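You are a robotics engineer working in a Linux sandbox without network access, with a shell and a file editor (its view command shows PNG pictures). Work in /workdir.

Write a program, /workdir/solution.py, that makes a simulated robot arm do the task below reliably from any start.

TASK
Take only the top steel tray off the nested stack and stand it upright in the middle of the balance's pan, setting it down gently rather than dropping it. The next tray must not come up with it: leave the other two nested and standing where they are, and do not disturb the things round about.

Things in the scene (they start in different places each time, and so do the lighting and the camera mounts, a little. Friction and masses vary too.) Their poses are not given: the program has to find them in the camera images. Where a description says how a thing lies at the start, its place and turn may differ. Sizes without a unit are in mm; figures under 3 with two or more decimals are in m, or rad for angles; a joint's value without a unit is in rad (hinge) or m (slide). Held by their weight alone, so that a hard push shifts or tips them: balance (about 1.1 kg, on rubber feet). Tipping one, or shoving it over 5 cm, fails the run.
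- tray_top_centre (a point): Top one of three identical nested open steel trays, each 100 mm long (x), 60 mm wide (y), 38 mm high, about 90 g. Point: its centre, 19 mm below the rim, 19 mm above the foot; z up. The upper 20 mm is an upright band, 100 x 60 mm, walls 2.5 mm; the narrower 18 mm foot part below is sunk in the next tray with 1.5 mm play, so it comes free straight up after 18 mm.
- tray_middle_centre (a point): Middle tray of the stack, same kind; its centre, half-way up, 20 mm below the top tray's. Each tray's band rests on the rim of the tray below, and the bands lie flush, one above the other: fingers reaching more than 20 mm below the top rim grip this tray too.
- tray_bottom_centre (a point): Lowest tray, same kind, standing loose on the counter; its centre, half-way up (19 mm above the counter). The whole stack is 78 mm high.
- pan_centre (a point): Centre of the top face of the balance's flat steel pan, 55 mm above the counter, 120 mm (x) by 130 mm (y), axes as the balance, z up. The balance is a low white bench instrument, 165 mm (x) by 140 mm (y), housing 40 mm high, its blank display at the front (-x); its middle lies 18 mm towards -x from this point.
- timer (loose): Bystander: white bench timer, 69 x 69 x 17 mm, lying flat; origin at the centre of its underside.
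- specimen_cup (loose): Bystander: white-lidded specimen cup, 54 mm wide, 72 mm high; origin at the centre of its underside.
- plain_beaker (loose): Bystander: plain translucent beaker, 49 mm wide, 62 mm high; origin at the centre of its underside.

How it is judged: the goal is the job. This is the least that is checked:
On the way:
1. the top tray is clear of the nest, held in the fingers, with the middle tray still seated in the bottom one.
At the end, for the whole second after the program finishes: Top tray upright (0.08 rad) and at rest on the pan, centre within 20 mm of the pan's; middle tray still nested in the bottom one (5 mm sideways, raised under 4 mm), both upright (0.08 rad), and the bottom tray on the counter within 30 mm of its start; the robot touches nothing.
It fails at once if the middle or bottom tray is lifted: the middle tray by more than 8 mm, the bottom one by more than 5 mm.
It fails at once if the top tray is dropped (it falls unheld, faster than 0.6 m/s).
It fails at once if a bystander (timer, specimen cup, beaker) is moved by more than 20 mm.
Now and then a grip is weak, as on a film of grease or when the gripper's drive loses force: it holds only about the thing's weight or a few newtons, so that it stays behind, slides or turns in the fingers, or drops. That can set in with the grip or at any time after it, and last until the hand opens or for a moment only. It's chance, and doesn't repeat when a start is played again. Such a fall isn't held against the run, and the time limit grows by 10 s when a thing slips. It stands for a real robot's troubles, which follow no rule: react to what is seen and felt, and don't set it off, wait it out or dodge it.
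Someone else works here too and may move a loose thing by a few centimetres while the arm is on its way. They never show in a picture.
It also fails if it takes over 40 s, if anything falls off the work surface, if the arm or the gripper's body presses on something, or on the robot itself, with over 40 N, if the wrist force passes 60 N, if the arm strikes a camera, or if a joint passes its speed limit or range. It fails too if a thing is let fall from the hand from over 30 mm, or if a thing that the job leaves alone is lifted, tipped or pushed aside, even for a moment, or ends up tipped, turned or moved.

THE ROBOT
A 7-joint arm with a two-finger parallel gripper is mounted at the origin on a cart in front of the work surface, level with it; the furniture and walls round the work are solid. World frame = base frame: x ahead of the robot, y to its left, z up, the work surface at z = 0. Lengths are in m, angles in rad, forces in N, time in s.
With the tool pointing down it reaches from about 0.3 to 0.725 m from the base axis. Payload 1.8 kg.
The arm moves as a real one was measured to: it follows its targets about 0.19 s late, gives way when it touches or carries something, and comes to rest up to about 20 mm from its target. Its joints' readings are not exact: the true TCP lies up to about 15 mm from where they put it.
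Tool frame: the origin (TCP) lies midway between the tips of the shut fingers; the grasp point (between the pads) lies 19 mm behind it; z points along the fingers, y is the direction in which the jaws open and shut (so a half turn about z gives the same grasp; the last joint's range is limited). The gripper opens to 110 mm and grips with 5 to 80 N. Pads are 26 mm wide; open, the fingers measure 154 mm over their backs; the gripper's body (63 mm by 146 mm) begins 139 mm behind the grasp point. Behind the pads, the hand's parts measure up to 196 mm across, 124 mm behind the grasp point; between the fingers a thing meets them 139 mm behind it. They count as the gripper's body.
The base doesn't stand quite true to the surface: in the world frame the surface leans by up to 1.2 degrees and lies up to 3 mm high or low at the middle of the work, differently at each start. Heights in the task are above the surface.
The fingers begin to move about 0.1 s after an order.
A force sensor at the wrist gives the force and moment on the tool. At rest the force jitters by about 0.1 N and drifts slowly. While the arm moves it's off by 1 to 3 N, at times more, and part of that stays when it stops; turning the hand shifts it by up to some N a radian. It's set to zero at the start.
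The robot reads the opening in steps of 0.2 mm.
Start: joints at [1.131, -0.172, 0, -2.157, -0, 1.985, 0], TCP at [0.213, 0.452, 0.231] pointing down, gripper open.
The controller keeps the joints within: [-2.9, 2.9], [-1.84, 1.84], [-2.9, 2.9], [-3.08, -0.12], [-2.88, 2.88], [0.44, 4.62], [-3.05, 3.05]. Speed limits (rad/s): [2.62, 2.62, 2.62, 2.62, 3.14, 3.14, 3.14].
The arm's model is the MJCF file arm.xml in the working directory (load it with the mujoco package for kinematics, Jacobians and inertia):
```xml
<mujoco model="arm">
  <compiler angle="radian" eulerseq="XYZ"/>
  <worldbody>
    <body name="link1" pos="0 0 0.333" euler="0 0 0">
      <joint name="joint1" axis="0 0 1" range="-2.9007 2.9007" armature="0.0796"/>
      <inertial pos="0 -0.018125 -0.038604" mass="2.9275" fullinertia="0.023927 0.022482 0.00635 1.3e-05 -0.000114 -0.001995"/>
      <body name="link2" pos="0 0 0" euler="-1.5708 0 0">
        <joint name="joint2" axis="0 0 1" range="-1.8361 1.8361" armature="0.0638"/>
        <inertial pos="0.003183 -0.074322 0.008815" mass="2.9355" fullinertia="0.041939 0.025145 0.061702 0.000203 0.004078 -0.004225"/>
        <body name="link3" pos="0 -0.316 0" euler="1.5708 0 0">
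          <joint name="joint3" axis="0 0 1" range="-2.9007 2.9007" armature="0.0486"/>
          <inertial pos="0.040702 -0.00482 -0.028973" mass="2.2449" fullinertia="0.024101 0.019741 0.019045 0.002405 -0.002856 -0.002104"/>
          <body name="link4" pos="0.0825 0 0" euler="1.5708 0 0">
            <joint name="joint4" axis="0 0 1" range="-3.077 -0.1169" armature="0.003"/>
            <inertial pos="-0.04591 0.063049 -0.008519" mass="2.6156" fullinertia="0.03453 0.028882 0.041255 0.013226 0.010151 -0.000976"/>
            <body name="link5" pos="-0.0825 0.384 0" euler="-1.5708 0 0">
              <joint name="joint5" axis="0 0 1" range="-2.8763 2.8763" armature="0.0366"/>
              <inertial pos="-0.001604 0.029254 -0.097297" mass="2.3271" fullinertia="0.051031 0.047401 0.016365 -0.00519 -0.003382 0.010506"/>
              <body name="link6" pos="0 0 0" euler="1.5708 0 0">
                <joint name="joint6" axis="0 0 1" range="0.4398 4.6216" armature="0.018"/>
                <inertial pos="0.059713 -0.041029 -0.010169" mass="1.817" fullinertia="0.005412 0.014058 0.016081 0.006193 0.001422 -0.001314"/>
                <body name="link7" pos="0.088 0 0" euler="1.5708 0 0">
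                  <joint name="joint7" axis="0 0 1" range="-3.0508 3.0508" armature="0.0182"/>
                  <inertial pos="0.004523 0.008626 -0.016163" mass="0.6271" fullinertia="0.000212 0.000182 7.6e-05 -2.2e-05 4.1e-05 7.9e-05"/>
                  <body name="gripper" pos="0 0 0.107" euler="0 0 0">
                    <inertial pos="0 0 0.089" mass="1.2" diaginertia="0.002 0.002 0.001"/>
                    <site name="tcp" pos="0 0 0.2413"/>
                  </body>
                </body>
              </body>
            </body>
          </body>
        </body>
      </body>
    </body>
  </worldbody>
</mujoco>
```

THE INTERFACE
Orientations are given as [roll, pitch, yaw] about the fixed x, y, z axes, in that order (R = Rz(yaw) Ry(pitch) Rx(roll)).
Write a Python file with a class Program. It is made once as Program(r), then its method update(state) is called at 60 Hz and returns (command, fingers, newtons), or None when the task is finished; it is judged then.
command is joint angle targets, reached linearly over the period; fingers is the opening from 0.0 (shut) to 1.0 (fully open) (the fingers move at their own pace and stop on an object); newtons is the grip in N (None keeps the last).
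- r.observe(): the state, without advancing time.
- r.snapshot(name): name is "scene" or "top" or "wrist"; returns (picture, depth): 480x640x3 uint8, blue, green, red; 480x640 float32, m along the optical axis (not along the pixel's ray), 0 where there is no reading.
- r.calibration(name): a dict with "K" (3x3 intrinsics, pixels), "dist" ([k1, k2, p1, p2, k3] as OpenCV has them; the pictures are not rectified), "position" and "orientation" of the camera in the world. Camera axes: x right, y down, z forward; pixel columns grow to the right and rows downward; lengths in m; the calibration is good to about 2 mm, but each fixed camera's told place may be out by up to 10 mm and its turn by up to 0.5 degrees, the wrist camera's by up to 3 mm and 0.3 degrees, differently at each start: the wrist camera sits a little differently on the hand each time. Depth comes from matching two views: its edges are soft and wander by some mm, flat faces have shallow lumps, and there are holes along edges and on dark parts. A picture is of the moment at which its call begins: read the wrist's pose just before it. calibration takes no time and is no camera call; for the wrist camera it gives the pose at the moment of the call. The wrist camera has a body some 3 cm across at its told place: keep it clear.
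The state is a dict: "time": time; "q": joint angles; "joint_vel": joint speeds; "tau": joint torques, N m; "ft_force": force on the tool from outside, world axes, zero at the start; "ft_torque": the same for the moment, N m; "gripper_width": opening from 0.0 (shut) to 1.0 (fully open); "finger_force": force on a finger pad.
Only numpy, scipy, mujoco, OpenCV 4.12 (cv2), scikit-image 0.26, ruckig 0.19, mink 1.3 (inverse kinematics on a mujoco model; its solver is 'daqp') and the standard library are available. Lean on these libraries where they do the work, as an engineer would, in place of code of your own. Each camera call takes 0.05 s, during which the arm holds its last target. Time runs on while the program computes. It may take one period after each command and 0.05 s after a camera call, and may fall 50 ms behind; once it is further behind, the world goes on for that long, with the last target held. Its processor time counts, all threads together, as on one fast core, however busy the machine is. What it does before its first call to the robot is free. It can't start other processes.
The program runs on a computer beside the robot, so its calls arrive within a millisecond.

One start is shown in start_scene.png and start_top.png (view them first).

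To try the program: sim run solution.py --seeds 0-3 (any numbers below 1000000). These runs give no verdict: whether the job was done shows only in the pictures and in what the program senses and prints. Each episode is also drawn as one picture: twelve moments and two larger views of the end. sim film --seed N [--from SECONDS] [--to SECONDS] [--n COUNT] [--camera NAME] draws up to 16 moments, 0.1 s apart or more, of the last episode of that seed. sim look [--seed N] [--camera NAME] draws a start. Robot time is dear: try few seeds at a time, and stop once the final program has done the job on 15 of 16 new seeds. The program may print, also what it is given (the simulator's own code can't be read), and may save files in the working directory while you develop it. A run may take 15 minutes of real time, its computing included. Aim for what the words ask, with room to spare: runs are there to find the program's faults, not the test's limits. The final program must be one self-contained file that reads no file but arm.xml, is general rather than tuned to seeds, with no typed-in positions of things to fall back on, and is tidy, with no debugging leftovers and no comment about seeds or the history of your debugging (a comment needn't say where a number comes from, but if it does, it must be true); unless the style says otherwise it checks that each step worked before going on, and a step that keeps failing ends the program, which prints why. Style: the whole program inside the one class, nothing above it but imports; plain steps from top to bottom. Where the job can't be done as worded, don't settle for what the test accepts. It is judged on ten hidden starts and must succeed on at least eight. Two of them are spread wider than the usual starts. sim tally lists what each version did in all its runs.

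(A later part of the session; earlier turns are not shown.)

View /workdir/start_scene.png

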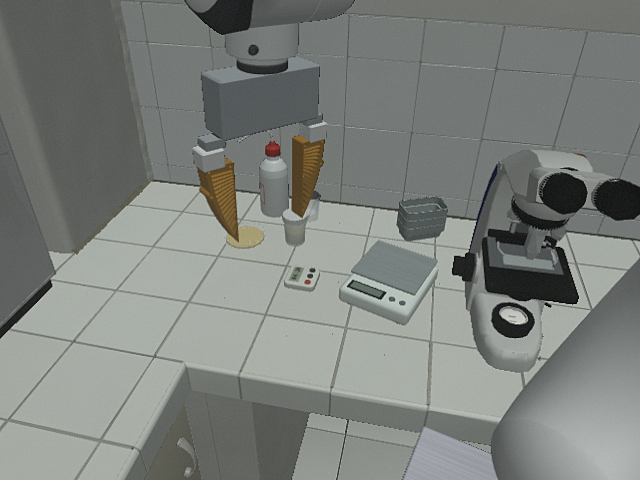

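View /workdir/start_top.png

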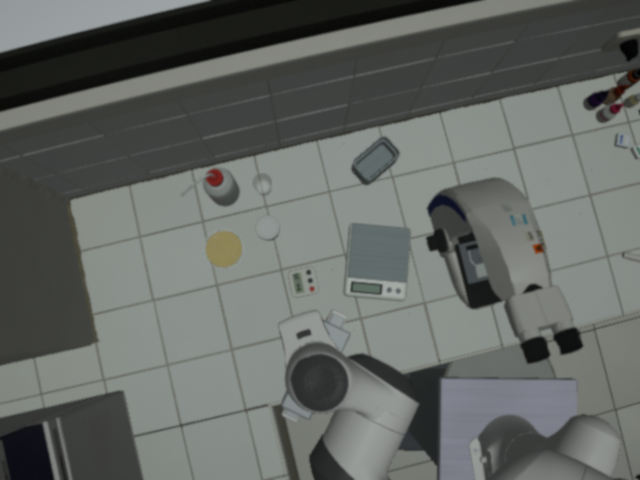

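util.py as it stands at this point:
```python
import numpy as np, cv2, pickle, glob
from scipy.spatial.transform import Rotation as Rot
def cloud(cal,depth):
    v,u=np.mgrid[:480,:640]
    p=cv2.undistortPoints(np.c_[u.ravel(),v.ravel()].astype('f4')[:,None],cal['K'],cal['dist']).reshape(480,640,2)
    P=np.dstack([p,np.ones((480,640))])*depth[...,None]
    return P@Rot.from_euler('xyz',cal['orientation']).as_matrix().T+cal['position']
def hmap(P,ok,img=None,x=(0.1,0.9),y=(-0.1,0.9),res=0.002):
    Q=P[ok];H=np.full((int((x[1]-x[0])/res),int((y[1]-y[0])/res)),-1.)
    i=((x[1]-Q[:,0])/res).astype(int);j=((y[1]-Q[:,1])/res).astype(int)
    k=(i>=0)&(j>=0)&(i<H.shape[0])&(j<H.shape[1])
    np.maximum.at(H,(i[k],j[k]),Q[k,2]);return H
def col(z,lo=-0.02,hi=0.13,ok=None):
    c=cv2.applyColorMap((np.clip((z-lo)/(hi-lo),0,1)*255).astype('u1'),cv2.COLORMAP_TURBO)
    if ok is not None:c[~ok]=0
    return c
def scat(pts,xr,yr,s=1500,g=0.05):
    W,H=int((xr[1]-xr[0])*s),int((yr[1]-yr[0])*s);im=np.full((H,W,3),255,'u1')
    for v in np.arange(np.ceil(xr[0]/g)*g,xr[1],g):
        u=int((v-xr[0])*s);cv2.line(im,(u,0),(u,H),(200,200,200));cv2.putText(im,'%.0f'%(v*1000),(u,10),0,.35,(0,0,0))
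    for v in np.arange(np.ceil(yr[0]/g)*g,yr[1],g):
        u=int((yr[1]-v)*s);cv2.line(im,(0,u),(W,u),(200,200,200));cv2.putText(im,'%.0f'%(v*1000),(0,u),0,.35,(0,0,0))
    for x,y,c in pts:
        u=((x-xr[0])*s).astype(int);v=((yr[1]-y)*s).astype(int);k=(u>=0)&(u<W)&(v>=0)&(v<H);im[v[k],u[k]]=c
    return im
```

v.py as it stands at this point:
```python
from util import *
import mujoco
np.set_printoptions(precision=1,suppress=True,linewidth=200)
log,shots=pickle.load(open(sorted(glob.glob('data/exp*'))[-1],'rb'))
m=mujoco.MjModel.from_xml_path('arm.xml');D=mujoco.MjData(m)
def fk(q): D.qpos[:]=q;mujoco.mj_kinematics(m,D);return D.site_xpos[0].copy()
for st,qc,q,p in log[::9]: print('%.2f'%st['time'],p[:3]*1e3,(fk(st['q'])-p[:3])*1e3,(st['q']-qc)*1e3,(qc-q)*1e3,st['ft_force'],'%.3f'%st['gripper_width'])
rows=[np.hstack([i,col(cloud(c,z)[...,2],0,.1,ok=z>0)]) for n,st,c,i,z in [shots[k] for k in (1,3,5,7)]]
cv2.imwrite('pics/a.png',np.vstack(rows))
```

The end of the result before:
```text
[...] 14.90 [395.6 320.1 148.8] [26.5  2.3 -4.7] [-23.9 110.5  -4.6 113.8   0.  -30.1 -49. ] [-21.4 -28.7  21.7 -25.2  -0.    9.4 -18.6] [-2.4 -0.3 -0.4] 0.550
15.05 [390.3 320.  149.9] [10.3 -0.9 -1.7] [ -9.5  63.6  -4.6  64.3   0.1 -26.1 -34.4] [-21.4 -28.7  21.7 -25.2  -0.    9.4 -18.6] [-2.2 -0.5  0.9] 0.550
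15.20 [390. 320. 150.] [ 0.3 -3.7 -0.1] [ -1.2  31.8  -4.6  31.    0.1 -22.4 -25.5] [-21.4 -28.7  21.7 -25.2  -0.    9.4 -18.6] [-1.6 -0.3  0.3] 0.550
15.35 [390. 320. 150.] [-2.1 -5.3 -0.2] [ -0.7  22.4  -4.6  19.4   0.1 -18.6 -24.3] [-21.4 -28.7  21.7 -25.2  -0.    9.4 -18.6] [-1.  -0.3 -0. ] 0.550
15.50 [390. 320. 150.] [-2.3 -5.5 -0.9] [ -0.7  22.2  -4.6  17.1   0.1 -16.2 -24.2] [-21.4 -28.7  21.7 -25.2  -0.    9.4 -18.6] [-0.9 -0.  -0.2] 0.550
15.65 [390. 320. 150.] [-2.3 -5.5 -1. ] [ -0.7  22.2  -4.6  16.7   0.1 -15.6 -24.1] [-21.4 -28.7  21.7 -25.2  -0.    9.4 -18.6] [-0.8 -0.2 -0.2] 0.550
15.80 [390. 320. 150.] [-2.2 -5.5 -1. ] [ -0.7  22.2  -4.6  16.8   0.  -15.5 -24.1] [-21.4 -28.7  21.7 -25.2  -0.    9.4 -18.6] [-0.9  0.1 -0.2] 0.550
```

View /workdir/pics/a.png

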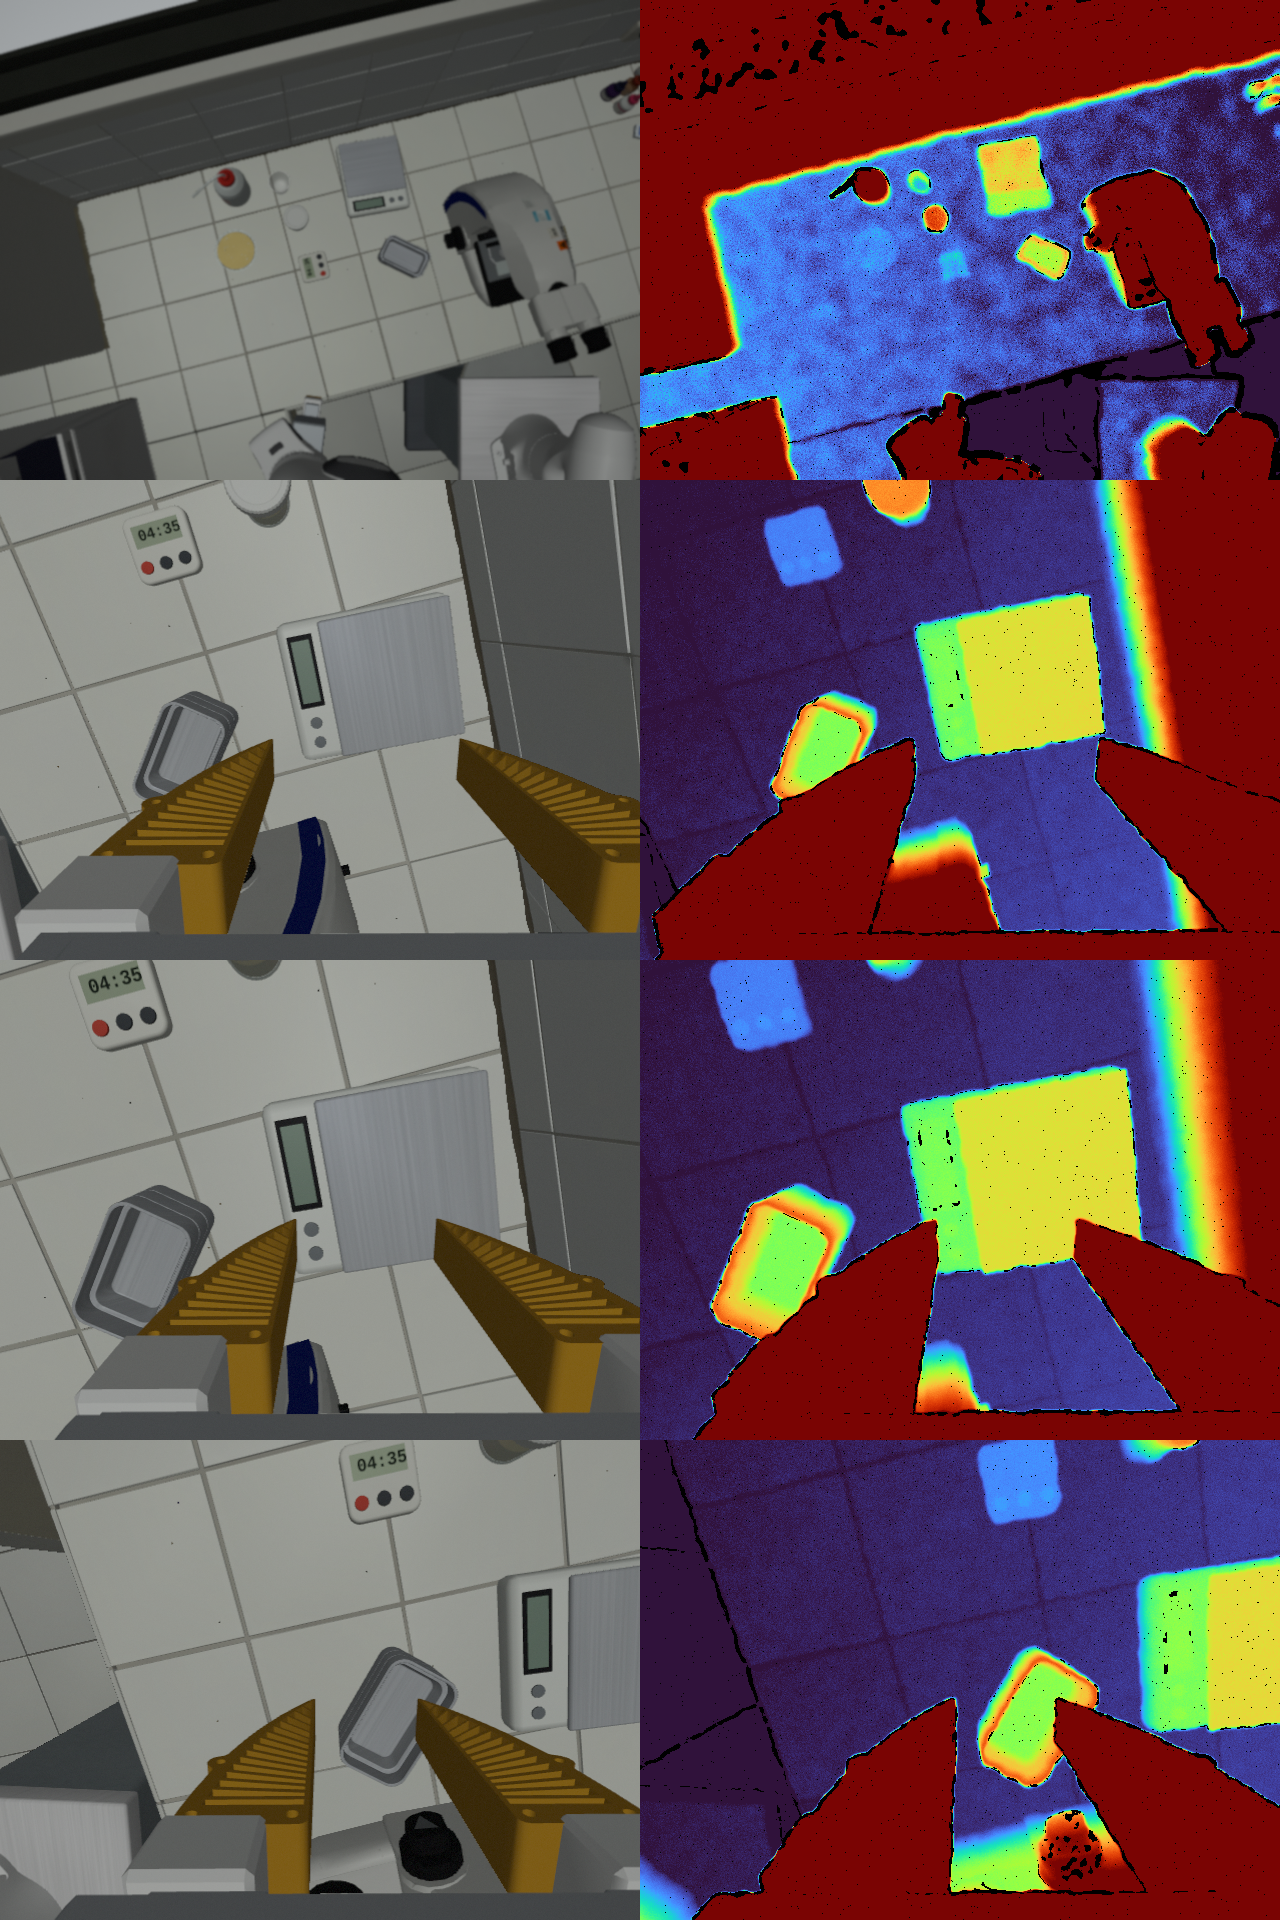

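```bash
cd /workdir; cat > ident.py <<'E'
from util import *
import mujoco
from scipy.signal import savgol_filter as sg
np.set_printoptions(precision=2,suppress=True,linewidth=200)
log,shots=pickle.load(open(sorted(glob.glob('data/exp*'))[-1],'rb'))
m=mujoco.MjModel.from_xml_path('arm.xml');D=mujoco.MjData(m)
t=np.array([l[0]['time'] for l in log]);g=lambda k:np.array([l[0][k] for l in log])
q,v,tau=g('q'),g('joint_vel'),g('tau');qc=np.array([l[1] for l in log])
acc=np.gradient(sg(v,7,2,axis=0),t,axis=0)
print(np.std(q[-20:],0)*1e3,np.std(v[-20:],0)*1e3,np.std(tau[-20:],0))
Js=[];ID=[];G=[]
for i in range(len(t)):
    D.qpos[:]=q[i];D.qvel[:]=v[i];mujoco.mj_forward(m,D);J=np.zeros((6,7));mujoco.mj_jacSite(m,D,J[:3],J[3:],0)
    J2=np.zeros((6,7));mujoco.mj_jacBody(m,D,J2[:3],J2[3:],m.body('gripper').id);Js.append((J,J2))
    Ma=np.zeros(7);mujoco.mj_mulM(m,D,Ma,acc[i]);ID.append(Ma);G.append(D.qfrc_bias.copy())
ID=np.array(ID);G=np.array(G)
for which in (0,1):
  for d in (0,.016,.033,.05,.066,.083):
    e=np.array([np.interp(t-d,t+1/60,qc[:,j]) for j in range(7)]).T-q
    A=[];b=[];mv=[]
    for i in range(len(t)):
        J=Js[i][which];P=J[:3].T@J[:3];R=J[3:].T@J[3:]
        A.append(np.c_[np.diag(e[i]),P@e[i],R@e[i],-np.diag(v[i]),-P@v[i],-R@v[i],-np.diag(np.sign(v[i])),np.eye(7)])
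    A=np.vstack(A);k=np.abs(v.ravel())>.01
    for nm,y,kk in (('tau',(tau-G).ravel(),k|True),('dyn',ID.ravel(),k)):
        x=np.linalg.lstsq(A[kk],y[kk],rcond=None)[0];print(which,d,nm,'%.3f'%np.std(A[kk]@x-y[kk]),x[:7],x[7:9],x[9:16],x[16:18],x[18:25])
for i in range(0,len(t),25): print('%.2f'%t[i],tau[i]-G[i],v[i])
E
python3 ident.py
```

```text
[0.01 0.01 0.01 0.01 0.01 0.07 0.01] [0.48 0.43 0.62 0.44 0.44 0.74 0.39] [0.02 0.04 0.03 0.04 0.05 0.04 0.04]
0 0 tau 0.314 [  38.69   43.92   60.72   11.68 -181.2    30.16   23.79] [164.23  -7.03] [  8.22   8.95  10.44   3.7  -19.53   5.04   4.21] [24.92 -2.34] [-0.   -0.14 -0.01 -0.17 -0.    0.01 -0.  ]
0 0 dyn 0.259 [ 35.5   33.74  60.51 -10.35  -0.    48.75   1.81] [195.9  -11.16] [ 7.05  6.47  9.56 -1.1  -0.    8.36  0.38] [30.01 -3.11] [ 1.05  0.9   0.67  0.14  0.    1.22 -0.19]
0 0.016 tau 0.294 [  44.14   47.44   60.08   13.81 -264.71   30.99   25.77] [186.49  -7.26] [  8.54   9.22   9.28   4.22 -16.1    4.96   4.21] [26.51 -2.2 ] [ 0.01 -0.12 -0.02 -0.16 -0.    0.02  0.  ]
0 0.016 dyn 0.247 [ 45.    37.21  62.96 -10.18  -0.    54.16   1.51] [216.32 -13.12] [ 8.04  6.73  8.5  -0.79 -0.    8.76  0.29] [30.76 -3.14] [ 1.17  0.95  0.69  0.18 -0.    1.34 -0.24]
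0 0.033 tau 0.276 [  50.53   51.05   58.45   16.22 -318.62   31.53   27.31] [214.5   -7.03] [  8.78   9.37   7.67   4.75 -12.67   4.74   4.05] [28.16 -1.95] [ 0.01 -0.09 -0.02 -0.14 -0.    0.02  0.01]
0 0.033 dyn 0.237 [58.05 41.53 64.92 -9.63  0.   60.62  0.87] [241.73 -14.85] [ 9.22  7.04  7.16 -0.36 -0.    9.1   0.16] [31.39 -3.02] [ 1.32  1.02  0.71  0.22 -0.    1.48 -0.29]
0 0.05 tau 0.263 [  57.47   54.23   55.66   18.65 -328.11   31.6    28.03] [247.11  -6.17] [ 8.85  9.32  5.66  5.2  -9.5   4.38  3.72] [29.58 -1.61] [ 0.02 -0.07 -0.02 -0.12 -0.    0.03  0.01]
0 0.05 dyn 0.232 [74.56 46.49 65.27 -8.62  0.   67.74 -0.15] [272.52 -15.6 ] [10.44  7.38  5.61  0.17  0.    9.29 -0.01] [31.84 -2.66] [ 1.48  1.09  0.72  0.26  0.    1.66 -0.32]
0 0.066 tau 0.261 [  64.28   56.58   51.99   20.78 -296.95   31.21   27.8 ] [281.22  -4.74] [ 8.71  9.07  3.43  5.52 -6.81  3.91  3.27] [30.39 -1.22] [ 0.02 -0.06 -0.02 -0.11 -0.    0.03  0.01]
0 0.066 dyn 0.236 [93.21 51.58 62.87 -7.2  -0.   74.94 -1.35] [308.66 -14.65] [11.46  7.7   3.99  0.75 -0.    9.27 -0.16] [32.13 -2.03] [ 1.63  1.15  0.73  0.29 -0.    1.87 -0.33]
0 0.083 tau 0.272 [  71.31   58.23   47.35   22.61 -237.55   30.37   26.7 ] [319.06  -2.71] [ 8.28  8.57  0.83  5.67 -3.97  3.3   2.71] [30.28 -0.79] [ 0.02 -0.04 -0.03 -0.1  -0.    0.03  0.01]
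0 0.083 dyn 0.256 [115.34  56.92  55.63  -5.24   0.    82.96  -2.25] [358.11 -10.92] [12.13  7.96  2.16  1.41 -0.    8.95 -0.26] [32.36 -0.97] [ 1.76  1.22  0.71  0.31  0.    2.14 -0.27]
1 0 tau 0.219 [   20.73    27.68    64.28    16.17 -1222.98    27.67    20.25] [227.53  -1.46] [ 5.01  6.2  14.16  4.5  -6.94  3.91  3.61] [34.33 -1.29] [-0.01 -0.1   0.01 -0.09  0.   -0.02  0.  ]
1 0 dyn 0.172 [14.83 15.76 53.46  4.01  0.   18.62  2.2 ] [245.39  -1.4 ] [3.51 3.42 7.09 1.74 0.   3.14 0.5 ] [36.88 -1.51] [ 0.87  0.99  0.79  0.51 -0.    0.36  0.02]
1 0.016 tau 0.186 [   25.19    29.39    63.02    18.37 -1104.21    28.02    20.69] [255.38   0.1 ] [ 5.41  6.43 12.43  4.91 -6.34  3.76  3.4 ] [35.79 -0.91] [-0.01 -0.08  0.01 -0.07  0.   -0.02  0.01]
1 0.016 dyn 0.159 [18.91 16.93 52.56  6.07 -0.   19.81  2.41] [273.52  -0.03] [3.91 3.61 5.92 2.22 0.   3.09 0.49] [38.09 -1.07] [ 0.89  1.04  0.77  0.57 -0.    0.4   0.05]
1 0.033 tau 0.150 [  31.15   30.8    60.46   20.76 -899.54   27.87   20.08] [289.83   2.67] [ 5.85  6.56 10.23  5.27 -6.22  3.44  3.  ] [37.14 -0.37] [-0.01 -0.05  0.   -0.04  0.   -0.01  0.01]
1 0.033 dyn 0.150 [24.24 18.25 50.35  9.   -0.   20.69  2.86] [308.91   2.8 ] [ 4.37  3.86  4.71  2.83 -0.    2.89  0.5 ] [39.15 -0.39] [ 0.91  1.09  0.74  0.63 -0.    0.45  0.12]
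1 0.05 tau 0.117 [  38.6    31.44   56.31   23.06 -598.22   27.06   18.  ] [329.92   6.42] [ 6.3   6.55  7.67  5.51 -6.71  2.98  2.41] [38.11  0.29] [-0.   -0.03  0.   -0.03  0.   -0.01  0.01]
1 0.05 dyn 0.149 [30.72 19.56 46.31 12.8  -0.   20.88  3.96] [351.4    7.65] [4.82 4.19 3.69 3.51 0.   2.51 0.58] [39.86  0.56] [0.9  1.14 0.71 0.7  0.   0.5  0.25]
1 0.066 tau 0.099 [  47.08   31.01   50.78   25.01 -219.81   25.62   14.47] [372.98  11.15] [ 6.65  6.36  4.99  5.59 -7.72  2.41  1.72] [38.43  0.98] [-0.   -0.01 -0.   -0.01  0.   -0.01  0.01]
1 0.066 dyn 0.159 [38.14 20.64 40.38 17.06 -0.   20.16  6.39] [399.03  14.6 ] [5.24 4.56 3.07 4.15 0.   1.95 0.77] [40.    1.71] [0.88 1.19 0.66 0.75 0.   0.57 0.44]
1 0.083 tau 0.110 [ 57.47  29.21  43.27  26.67 274.02  23.4    9.09] [423.68  17.39] [ 6.87  5.98  1.97  5.51 -9.13  1.7   0.93] [37.81  1.74] [-0.    0.01 -0.01 -0.    0.   -0.01  0.01]
1 0.083 dyn 0.185 [48.28 21.42 31.33 21.68 -0.   18.19 12.18] [458.52  24.9 ] [ 5.67  5.    2.88  4.68 -0.    1.16  1.21] [39.29  3.14] [ 0.82  1.24  0.6   0.8  -0.    0.64  0.79]
0.00 [-0.19 -0.55 -0.18  0.33  0.01  0.06  0.06] [-0.  0. -0.  0.  0.  0.  0.]
0.47 [ 4.   -1.63  3.46  0.29  0.4   0.2  -0.2 ] [ 0.43 -0.    0.   -0.02  0.   -0.   -0.  ]
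0.88 [-3.37 -1.   -2.9   1.01 -0.    0.35  0.51] [ 0.31 -0.    0.01  0.   -0.   -0.    0.  ]
1.40 [-0.44 -0.92 -0.38  1.06  0.06  0.38  0.05] [-0. -0. -0. -0. -0. -0.  0.]
1.82 [-3.35 -1.48 -2.48 -0.02 -0.38  0.3  -0.51] [-0.22 -0.   -0.   -0.01  0.    0.   -0.22]
2.23 [-2.07  0.14 -1.29  0.63 -0.41  0.66 -0.58] [-0.85  0.02 -0.04 -0.    0.    0.06 -0.99]
2.65 [ 0.49  0.47  1.35  2.8  -0.19  0.61 -0.47] [-0.79  0.58 -0.01  0.61 -0.   -0.   -0.92]
3.07 [ 0.95 -2.26  2.17  2.39  0.01 -0.79 -0.49] [-0.31  0.56 -0.    0.69  0.   -0.15 -0.37]
3.48 [-0.82 -1.54  1.04  2.24 -0.03 -0.8  -0.55] [ 0.    0.05  0.01  0.09  0.   -0.05 -0.  ]
3.90 [-0.93 -0.76  0.89  2.35 -0.   -0.82 -0.55] [-0. -0. -0.  0. -0. -0.  0.]
4.37 [-0.88 -0.57  0.83  2.14 -0.04 -0.74 -0.57] [ 0.  0. -0.  0. -0. -0.  0.]
4.78 [-1.06 -0.02  0.88  0.   -0.03  0.8  -0.47] [-0.    0.11 -0.   -0.03  0.    0.07 -0.  ]
5.20 [-1.12 -2.19  0.85  1.21 -0.04  0.78 -0.57] [-0.    0.03 -0.   -0.04  0.    0.06 -0.  ]
5.62 [-1.07 -1.51  0.83  0.73 -0.01  0.65 -0.44] [-0.  0. -0. -0. -0.  0.  0.]
6.08 [-1.06 -1.62  0.86  0.76 -0.04  0.74 -0.55] [-0.  0. -0. -0.  0.  0. -0.]
6.50 [-1.07  0.37  0.91 -0.2   0.02  0.67 -0.54] [ 0.    0.02  0.   -0.08 -0.    0.11 -0.  ]
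6.92 [-1.03 -1.7   0.87  1.07 -0.09  0.79 -0.52] [ 0.    0.07  0.   -0.05  0.    0.1   0.  ]
7.33 [-1.09 -1.32  0.85  0.6  -0.1   0.69 -0.55] [-0. -0. -0.  0. -0.  0.  0.]
7.75 [-1.77 -2.21  0.82  0.75 -0.05  0.66 -0.53] [-0.05 -0.    0.04  0.    0.    0.03 -0.04]
8.17 [-1.55 -3.02  1.07  0.86 -0.    0.75 -0.55] [-0.01 -0.    0.01 -0.   -0.    0.   -0.  ]
8.58 [-1.41 -3.39  0.94  0.75 -0.01  0.55 -0.41] [ 0.   -0.01 -0.   -0.    0.   -0.    0.  ]
9.05 [-1.27 -3.28  0.78  0.23 -0.06  0.29 -0.33] [ 0.   -0.    0.   -0.01  0.    0.    0.  ]
9.47 [-1.22 -3.74  0.78  0.67 -0.04  0.1  -0.36] [ 0.   -0.02  0.   -0.   -0.    0.   -0.  ]
9.88 [-1.21 -3.65  0.78  1.33  0.01 -0.82 -0.37] [ 0.   -0.07  0.   -0.    0.   -0.05  0.  ]
10.30 [-1.25 -2.78  0.77  2.01 -0.01 -0.82 -0.42] [-0.   -0.05  0.    0.    0.   -0.06  0.  ]
10.72 [-1.27 -3.01  0.81  2.2  -0.03 -0.69 -0.38] [-0.  0.  0. -0. -0. -0.  0.]
11.13 [-1.17 -3.02  0.76  2.18  0.03 -0.76 -0.35] [ 0. -0.  0.  0. -0. -0. -0.]
11.60 [-1.18 -2.92  0.86  2.06 -0.   -0.7  -0.35] [ 0.  0.  0.  0.  0. -0.  0.]
12.02 [-1.21 -0.07  0.8  -0.01 -0.05 -0.35 -0.39] [-0.    0.   -0.   -0.01  0.    0.    0.  ]
12.43 [-1.26 -0.81  0.75  0.5  -0.01  0.8  -0.4 ] [ 0.    0.06  0.   -0.04 -0.    0.08 -0.  ]
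12.85 [-1.25 -1.05  0.7   0.52 -0.01  0.75 -0.31] [-0.    0.01  0.   -0.01  0.    0.02 -0.  ]
13.27 [-1.23 -0.86  0.78  0.39 -0.03  0.72 -0.31] [ 0.  0.  0.  0. -0.  0. -0.]
13.68 [-1.28 -0.84  0.71  0.39 -0.04  0.66 -0.45] [ 0.  0. -0. -0. -0.  0. -0.]
14.10 [ 0.72 -4.39  1.54 -0.08  0.12  0.55 -0.1 ] [-0.   -0.06  0.04 -0.15 -0.    0.07 -0.  ]
14.52 [ 0.66 -4.13  1.19  0.44  0.28  0.72  0.62] [ 0.21 -0.61  0.01 -0.69 -0.    0.07  0.2 ]
14.93 [-0.56 -1.57  0.02  0.63  0.23  0.72  0.52] [ 0.16 -0.45  0.   -0.47  0.    0.02  0.16]
15.35 [-0.   -2.01  0.19  0.27  0.13  0.72  0.54] [-0.   -0.01 -0.   -0.03  0.    0.02  0.  ]
15.77 [-0.04 -2.12  0.15  0.26  0.21  0.71  0.56] [-0. -0.  0. -0. -0.  0.  0.]
```

```bash
cd /workdir; cat > v.py <<'E'
from util import *
import mujoco
np.set_printoptions(precision=2,suppress=True,linewidth=200)
m=mujoco.MjModel.from_xml_path('arm.xml');D=mujoco.MjData(m)
def fk(q): D.qpos[:]=q;mujoco.mj_kinematics(m,D);return D.site_xpos[0].copy(),D.site_xmat[0].reshape(3,3).copy()
log,shots=pickle.load(open(sorted(glob.glob('data/exp*'))[-1],'rb'))
S=[(d['state'],)+d['wrist'] for d in [pickle.load(open(f,'rb')) for f in sorted(glob.glob('data/cap*'))]]
A=[];B=[];crops=[]
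cols=[(255,0,0),(0,160,0),(0,0,255),(200,0,200),(0,170,200),(0,0,0)]
for (st,c,i,z),cl in zip(S,cols):
    p,R=fk(st['q']);T=(cloud(c,z)-p)@R
    hsv=cv2.cvtColor(i,cv2.COLOR_BGR2HSV);o=(hsv[...,1]>150)&(hsv[...,0]>8)&(hsv[...,0]<28)
    oe=cv2.erode(o.astype('u1'),np.ones((7,7)))>0
    Q=T[oe&(z>0)];A.append((Q[:,0],-Q[:,2],cl));B.append((Q[:,1],-Q[:,2],cl))
    out=[]
    for sg in (-1,1):
        k=(Q[:,1]*sg>0)&(Q[:,2]>-.06)&(Q[:,2]<-.01)&(np.abs(Q[:,0])<.006)
        out+=[np.median(Q[k,1])*1e3]
        vv,uu=np.nonzero(o&((np.arange(640)-365)*sg>0)&(np.arange(480)>200)[:,None]);out+=[vv.min(),uu[vv<vv.min()+2].mean()]
    k=(z>0)&(np.abs(T[...,1])<.03)&(T[...,2]<-.15)&(np.arange(480)>455)[:,None];print(np.array(out),np.median(T[k],0)*1e3)
    crops.append(cv2.resize(np.hstack([i[240:320,230:300],i[240:320,435:505]]),None,fx=4,fy=4,interpolation=0))
a=np.hstack([scat(A,(-.04,.04),(-.01,.15),6000,.01),scat(B,(-.11,.11),(-.01,.15),6000,.01)])
cv2.imwrite('pics/a.png',a)
n,st,c,i,z=shots[7];P=cloud(c,z)
k=(z>0)&(np.abs(P[...,2])<.02);Q=P[k]
for _ in range(4):
    co=np.linalg.lstsq(np.c_[Q[:,:2],np.ones(len(Q))],Q[:,2],rcond=None)[0];r=Q[:,2]-Q[:,:2]@co[:2]-co[2];Q=Q[np.abs(r)<2.5*r.std()]
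print(co*1e3,r.std());P[...,2]-=P[...,:2]@co[:2]+co[2]
k=(z>0)&(P[...,2]>.05)&(P[...,2]<.085)&(np.hypot(P[...,0]-.41,P[...,1]-.3)<.075)
(cx,cy),(w,h),an=cv2.minAreaRect((P[k][:,:2]*1e3).astype('f4'));print(cx,cy,w,h,an)
an=np.radians(an+(90 if w<h else 0));Q=(P[z>0]-[cx/1e3,cy/1e3,0])@Rot.from_euler('z',an).as_matrix()
k1=np.abs(Q[:,1])<.015;k2=np.abs(Q[:,0])<.03;k3=(Q[:,2]>.066)&(Q[:,2]<.085)
a=np.hstack([scat([(Q[k1,0],Q[k1,2],0)],(-.07,.07),(-.01,.09),5000,.01),scat([(Q[k2,1],Q[k2,2],0)],(-.05,.05),(-.01,.09),5000,.01),scat([(Q[k3,0],Q[k3,1],0)],(-.07,.07),(-.05,.05),5000,.01)[:499]]) if 0 else None
ims=[scat([(Q[k1,0],Q[k1,2],0)],(-.07,.07),(-.01,.091),5000,.01)[:500],scat([(Q[k2,1],Q[k2,2],0)],(-.05,.05),(-.01,.091),5000,.01)[:500],scat([(Q[k3,0],Q[k3,1],0)],(-.07,.07),(-.05,.051),5000,.01)[:500]]
a=np.hstack(ims);b=np.hstack([cv2.resize(x[195:360,320:480],None,fx=5,fy=5,interpolation=0) for x in (i,col(P[...,2],0.02,.085,z>0))])
cv2.imwrite('pics/b.png',np.vstack([a,cv2.copyMakeBorder(b,0,0,0,a.shape[1]-b.shape[1],0)]))
E
python3 v.py
```

View /workdir/pics/a.png

View /workdir/pics/b.png

```text
[-54.89 256.   268.8   55.6  257.   462.54] [  24.04   -0.88 -167.18]
[-54.13 259.   270.38  56.34 259.   462.  ] [  22.25   -0.33 -165.34]
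[-57.08 259.   264.42    nan 273.   486.  ] [  22.21   -0.28 -165.33]
[-54.39 259.   270.38  55.9  260.   462.45] [  21.58   -0.12 -164.69]
[-54.28 252.   269.9   56.45 252.   461.67] [  25.67   -1.7  -168.84]
[  nan 257.  265.    nan 256.  465.5] [  24.57   -1.11 -167.73]
[ 9.02 -1.45  0.24] 0.0008493424547688655
407.5406494140625 284.7939147949219 113.26041412353516 111.96253967285156 60.06336975097656
numpy/_core/fromnumeric.py:3860: RuntimeWarning: Mean of empty slice.
  return _methods._mean(a, axis=axis, dtype=dtype,
numpy/_core/_methods.py:144: RuntimeWarning: invalid value encountered in scalar divide
  ret = ret.dtype.type(ret / rcount)
```

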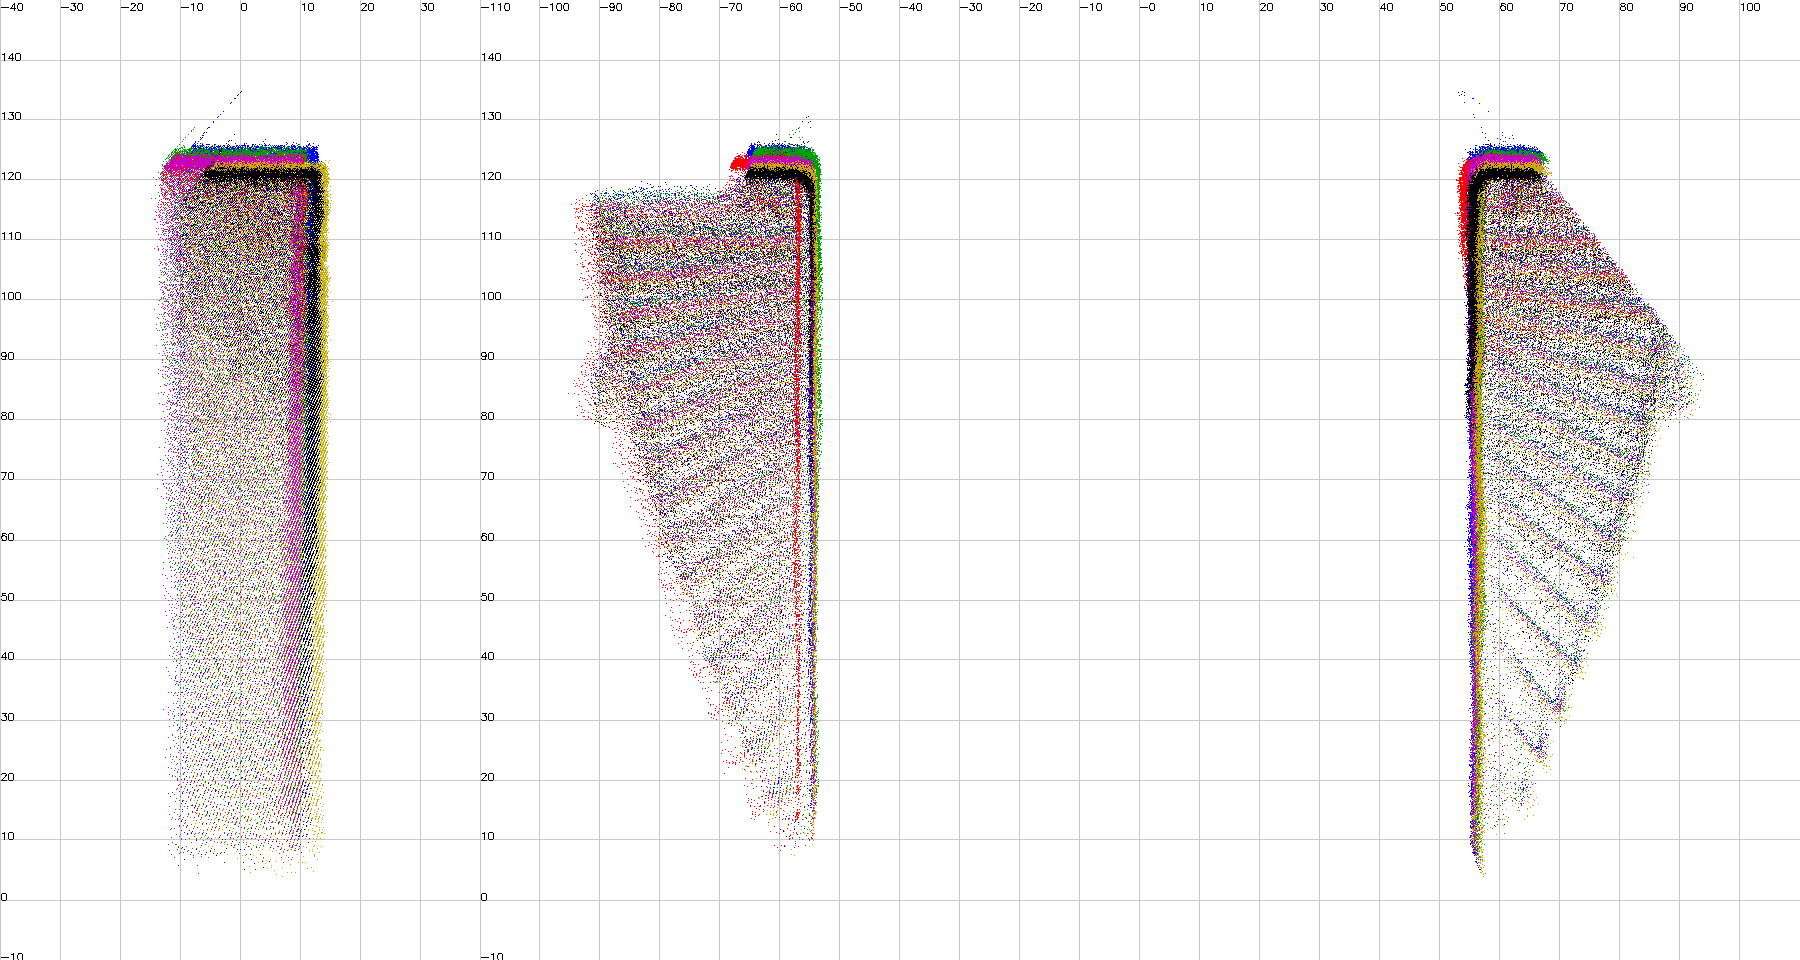

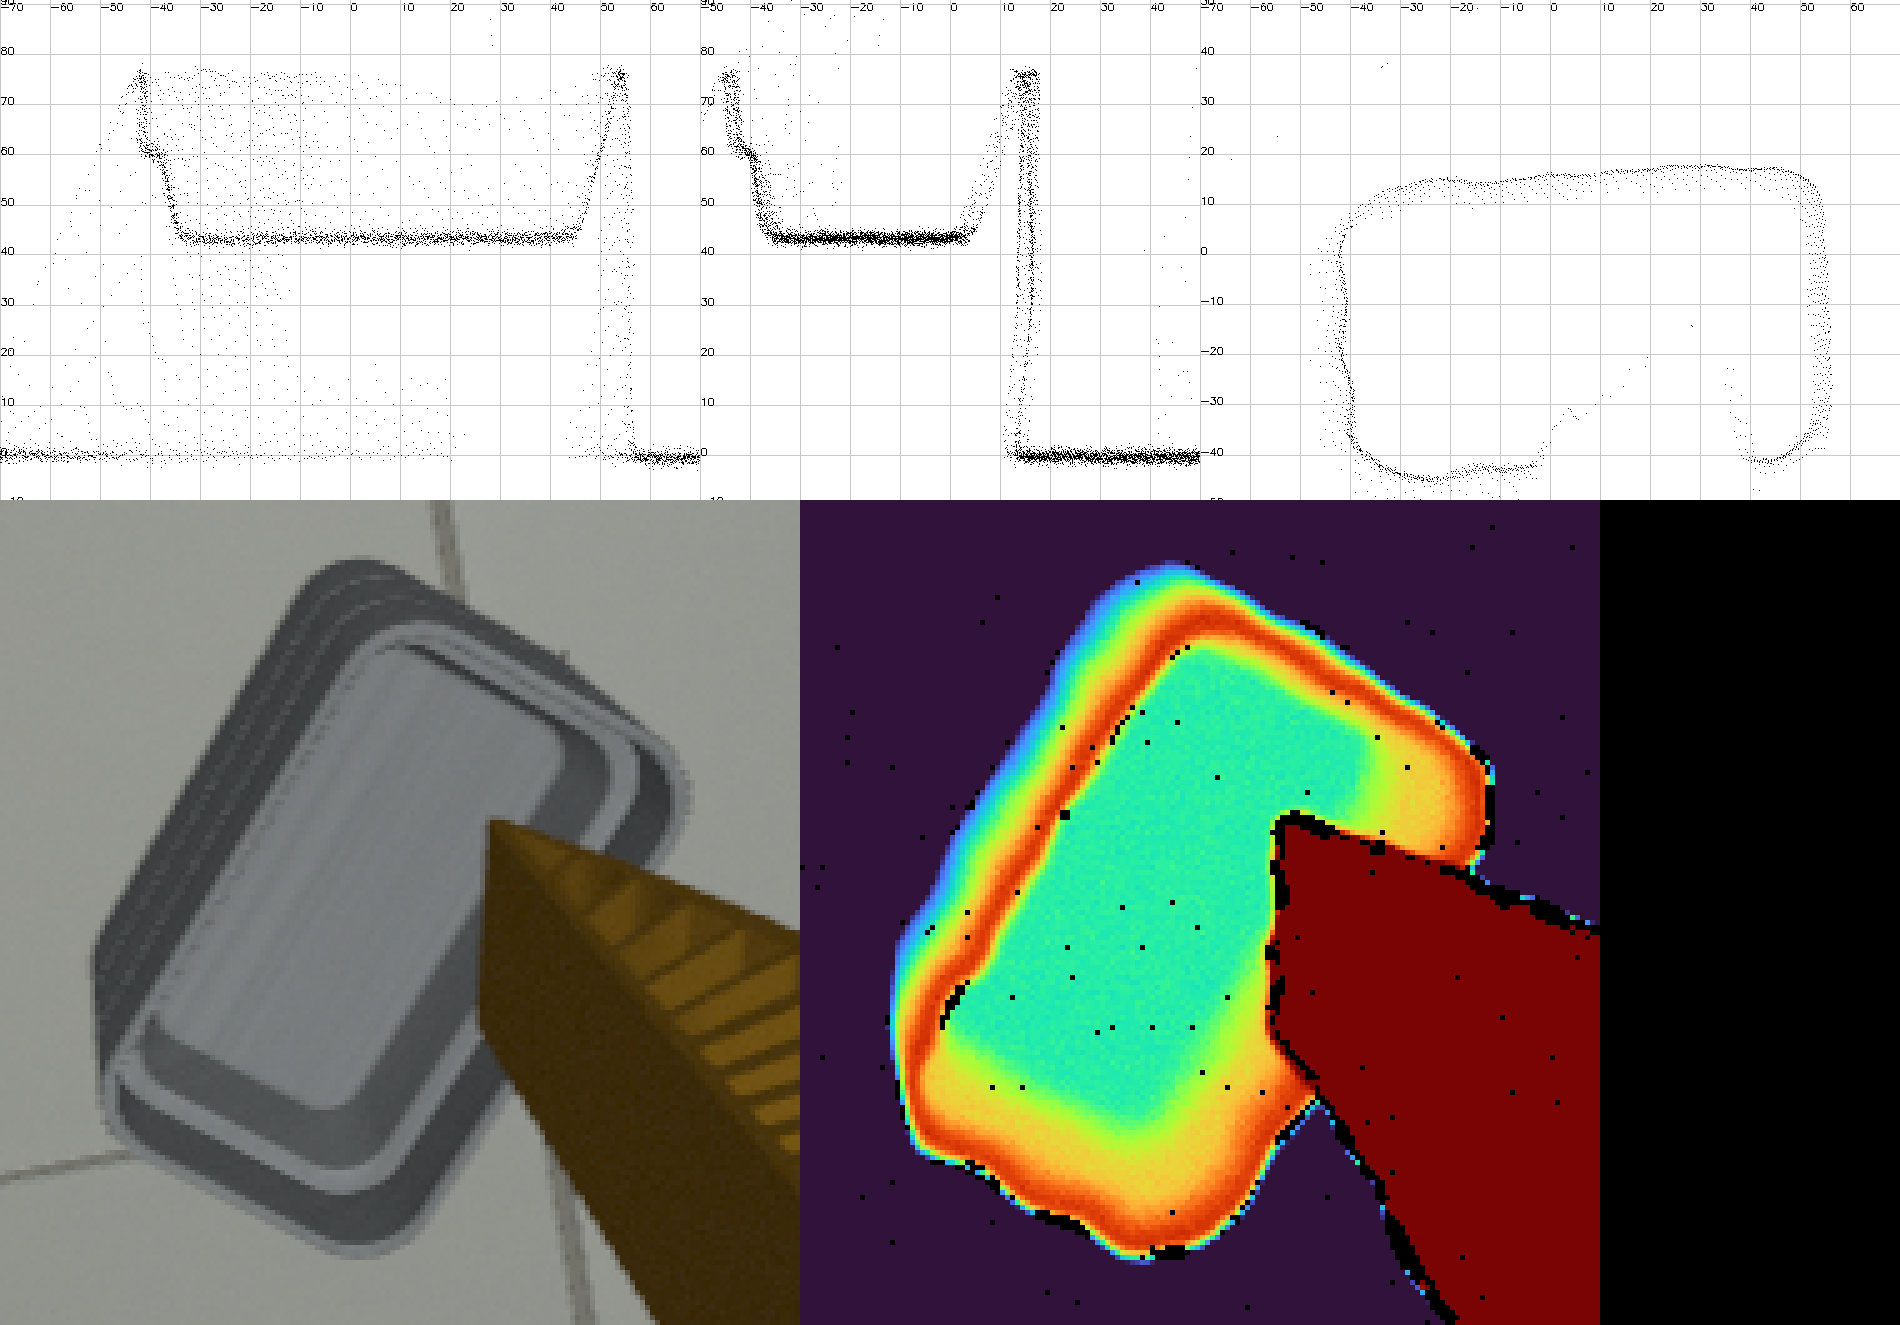

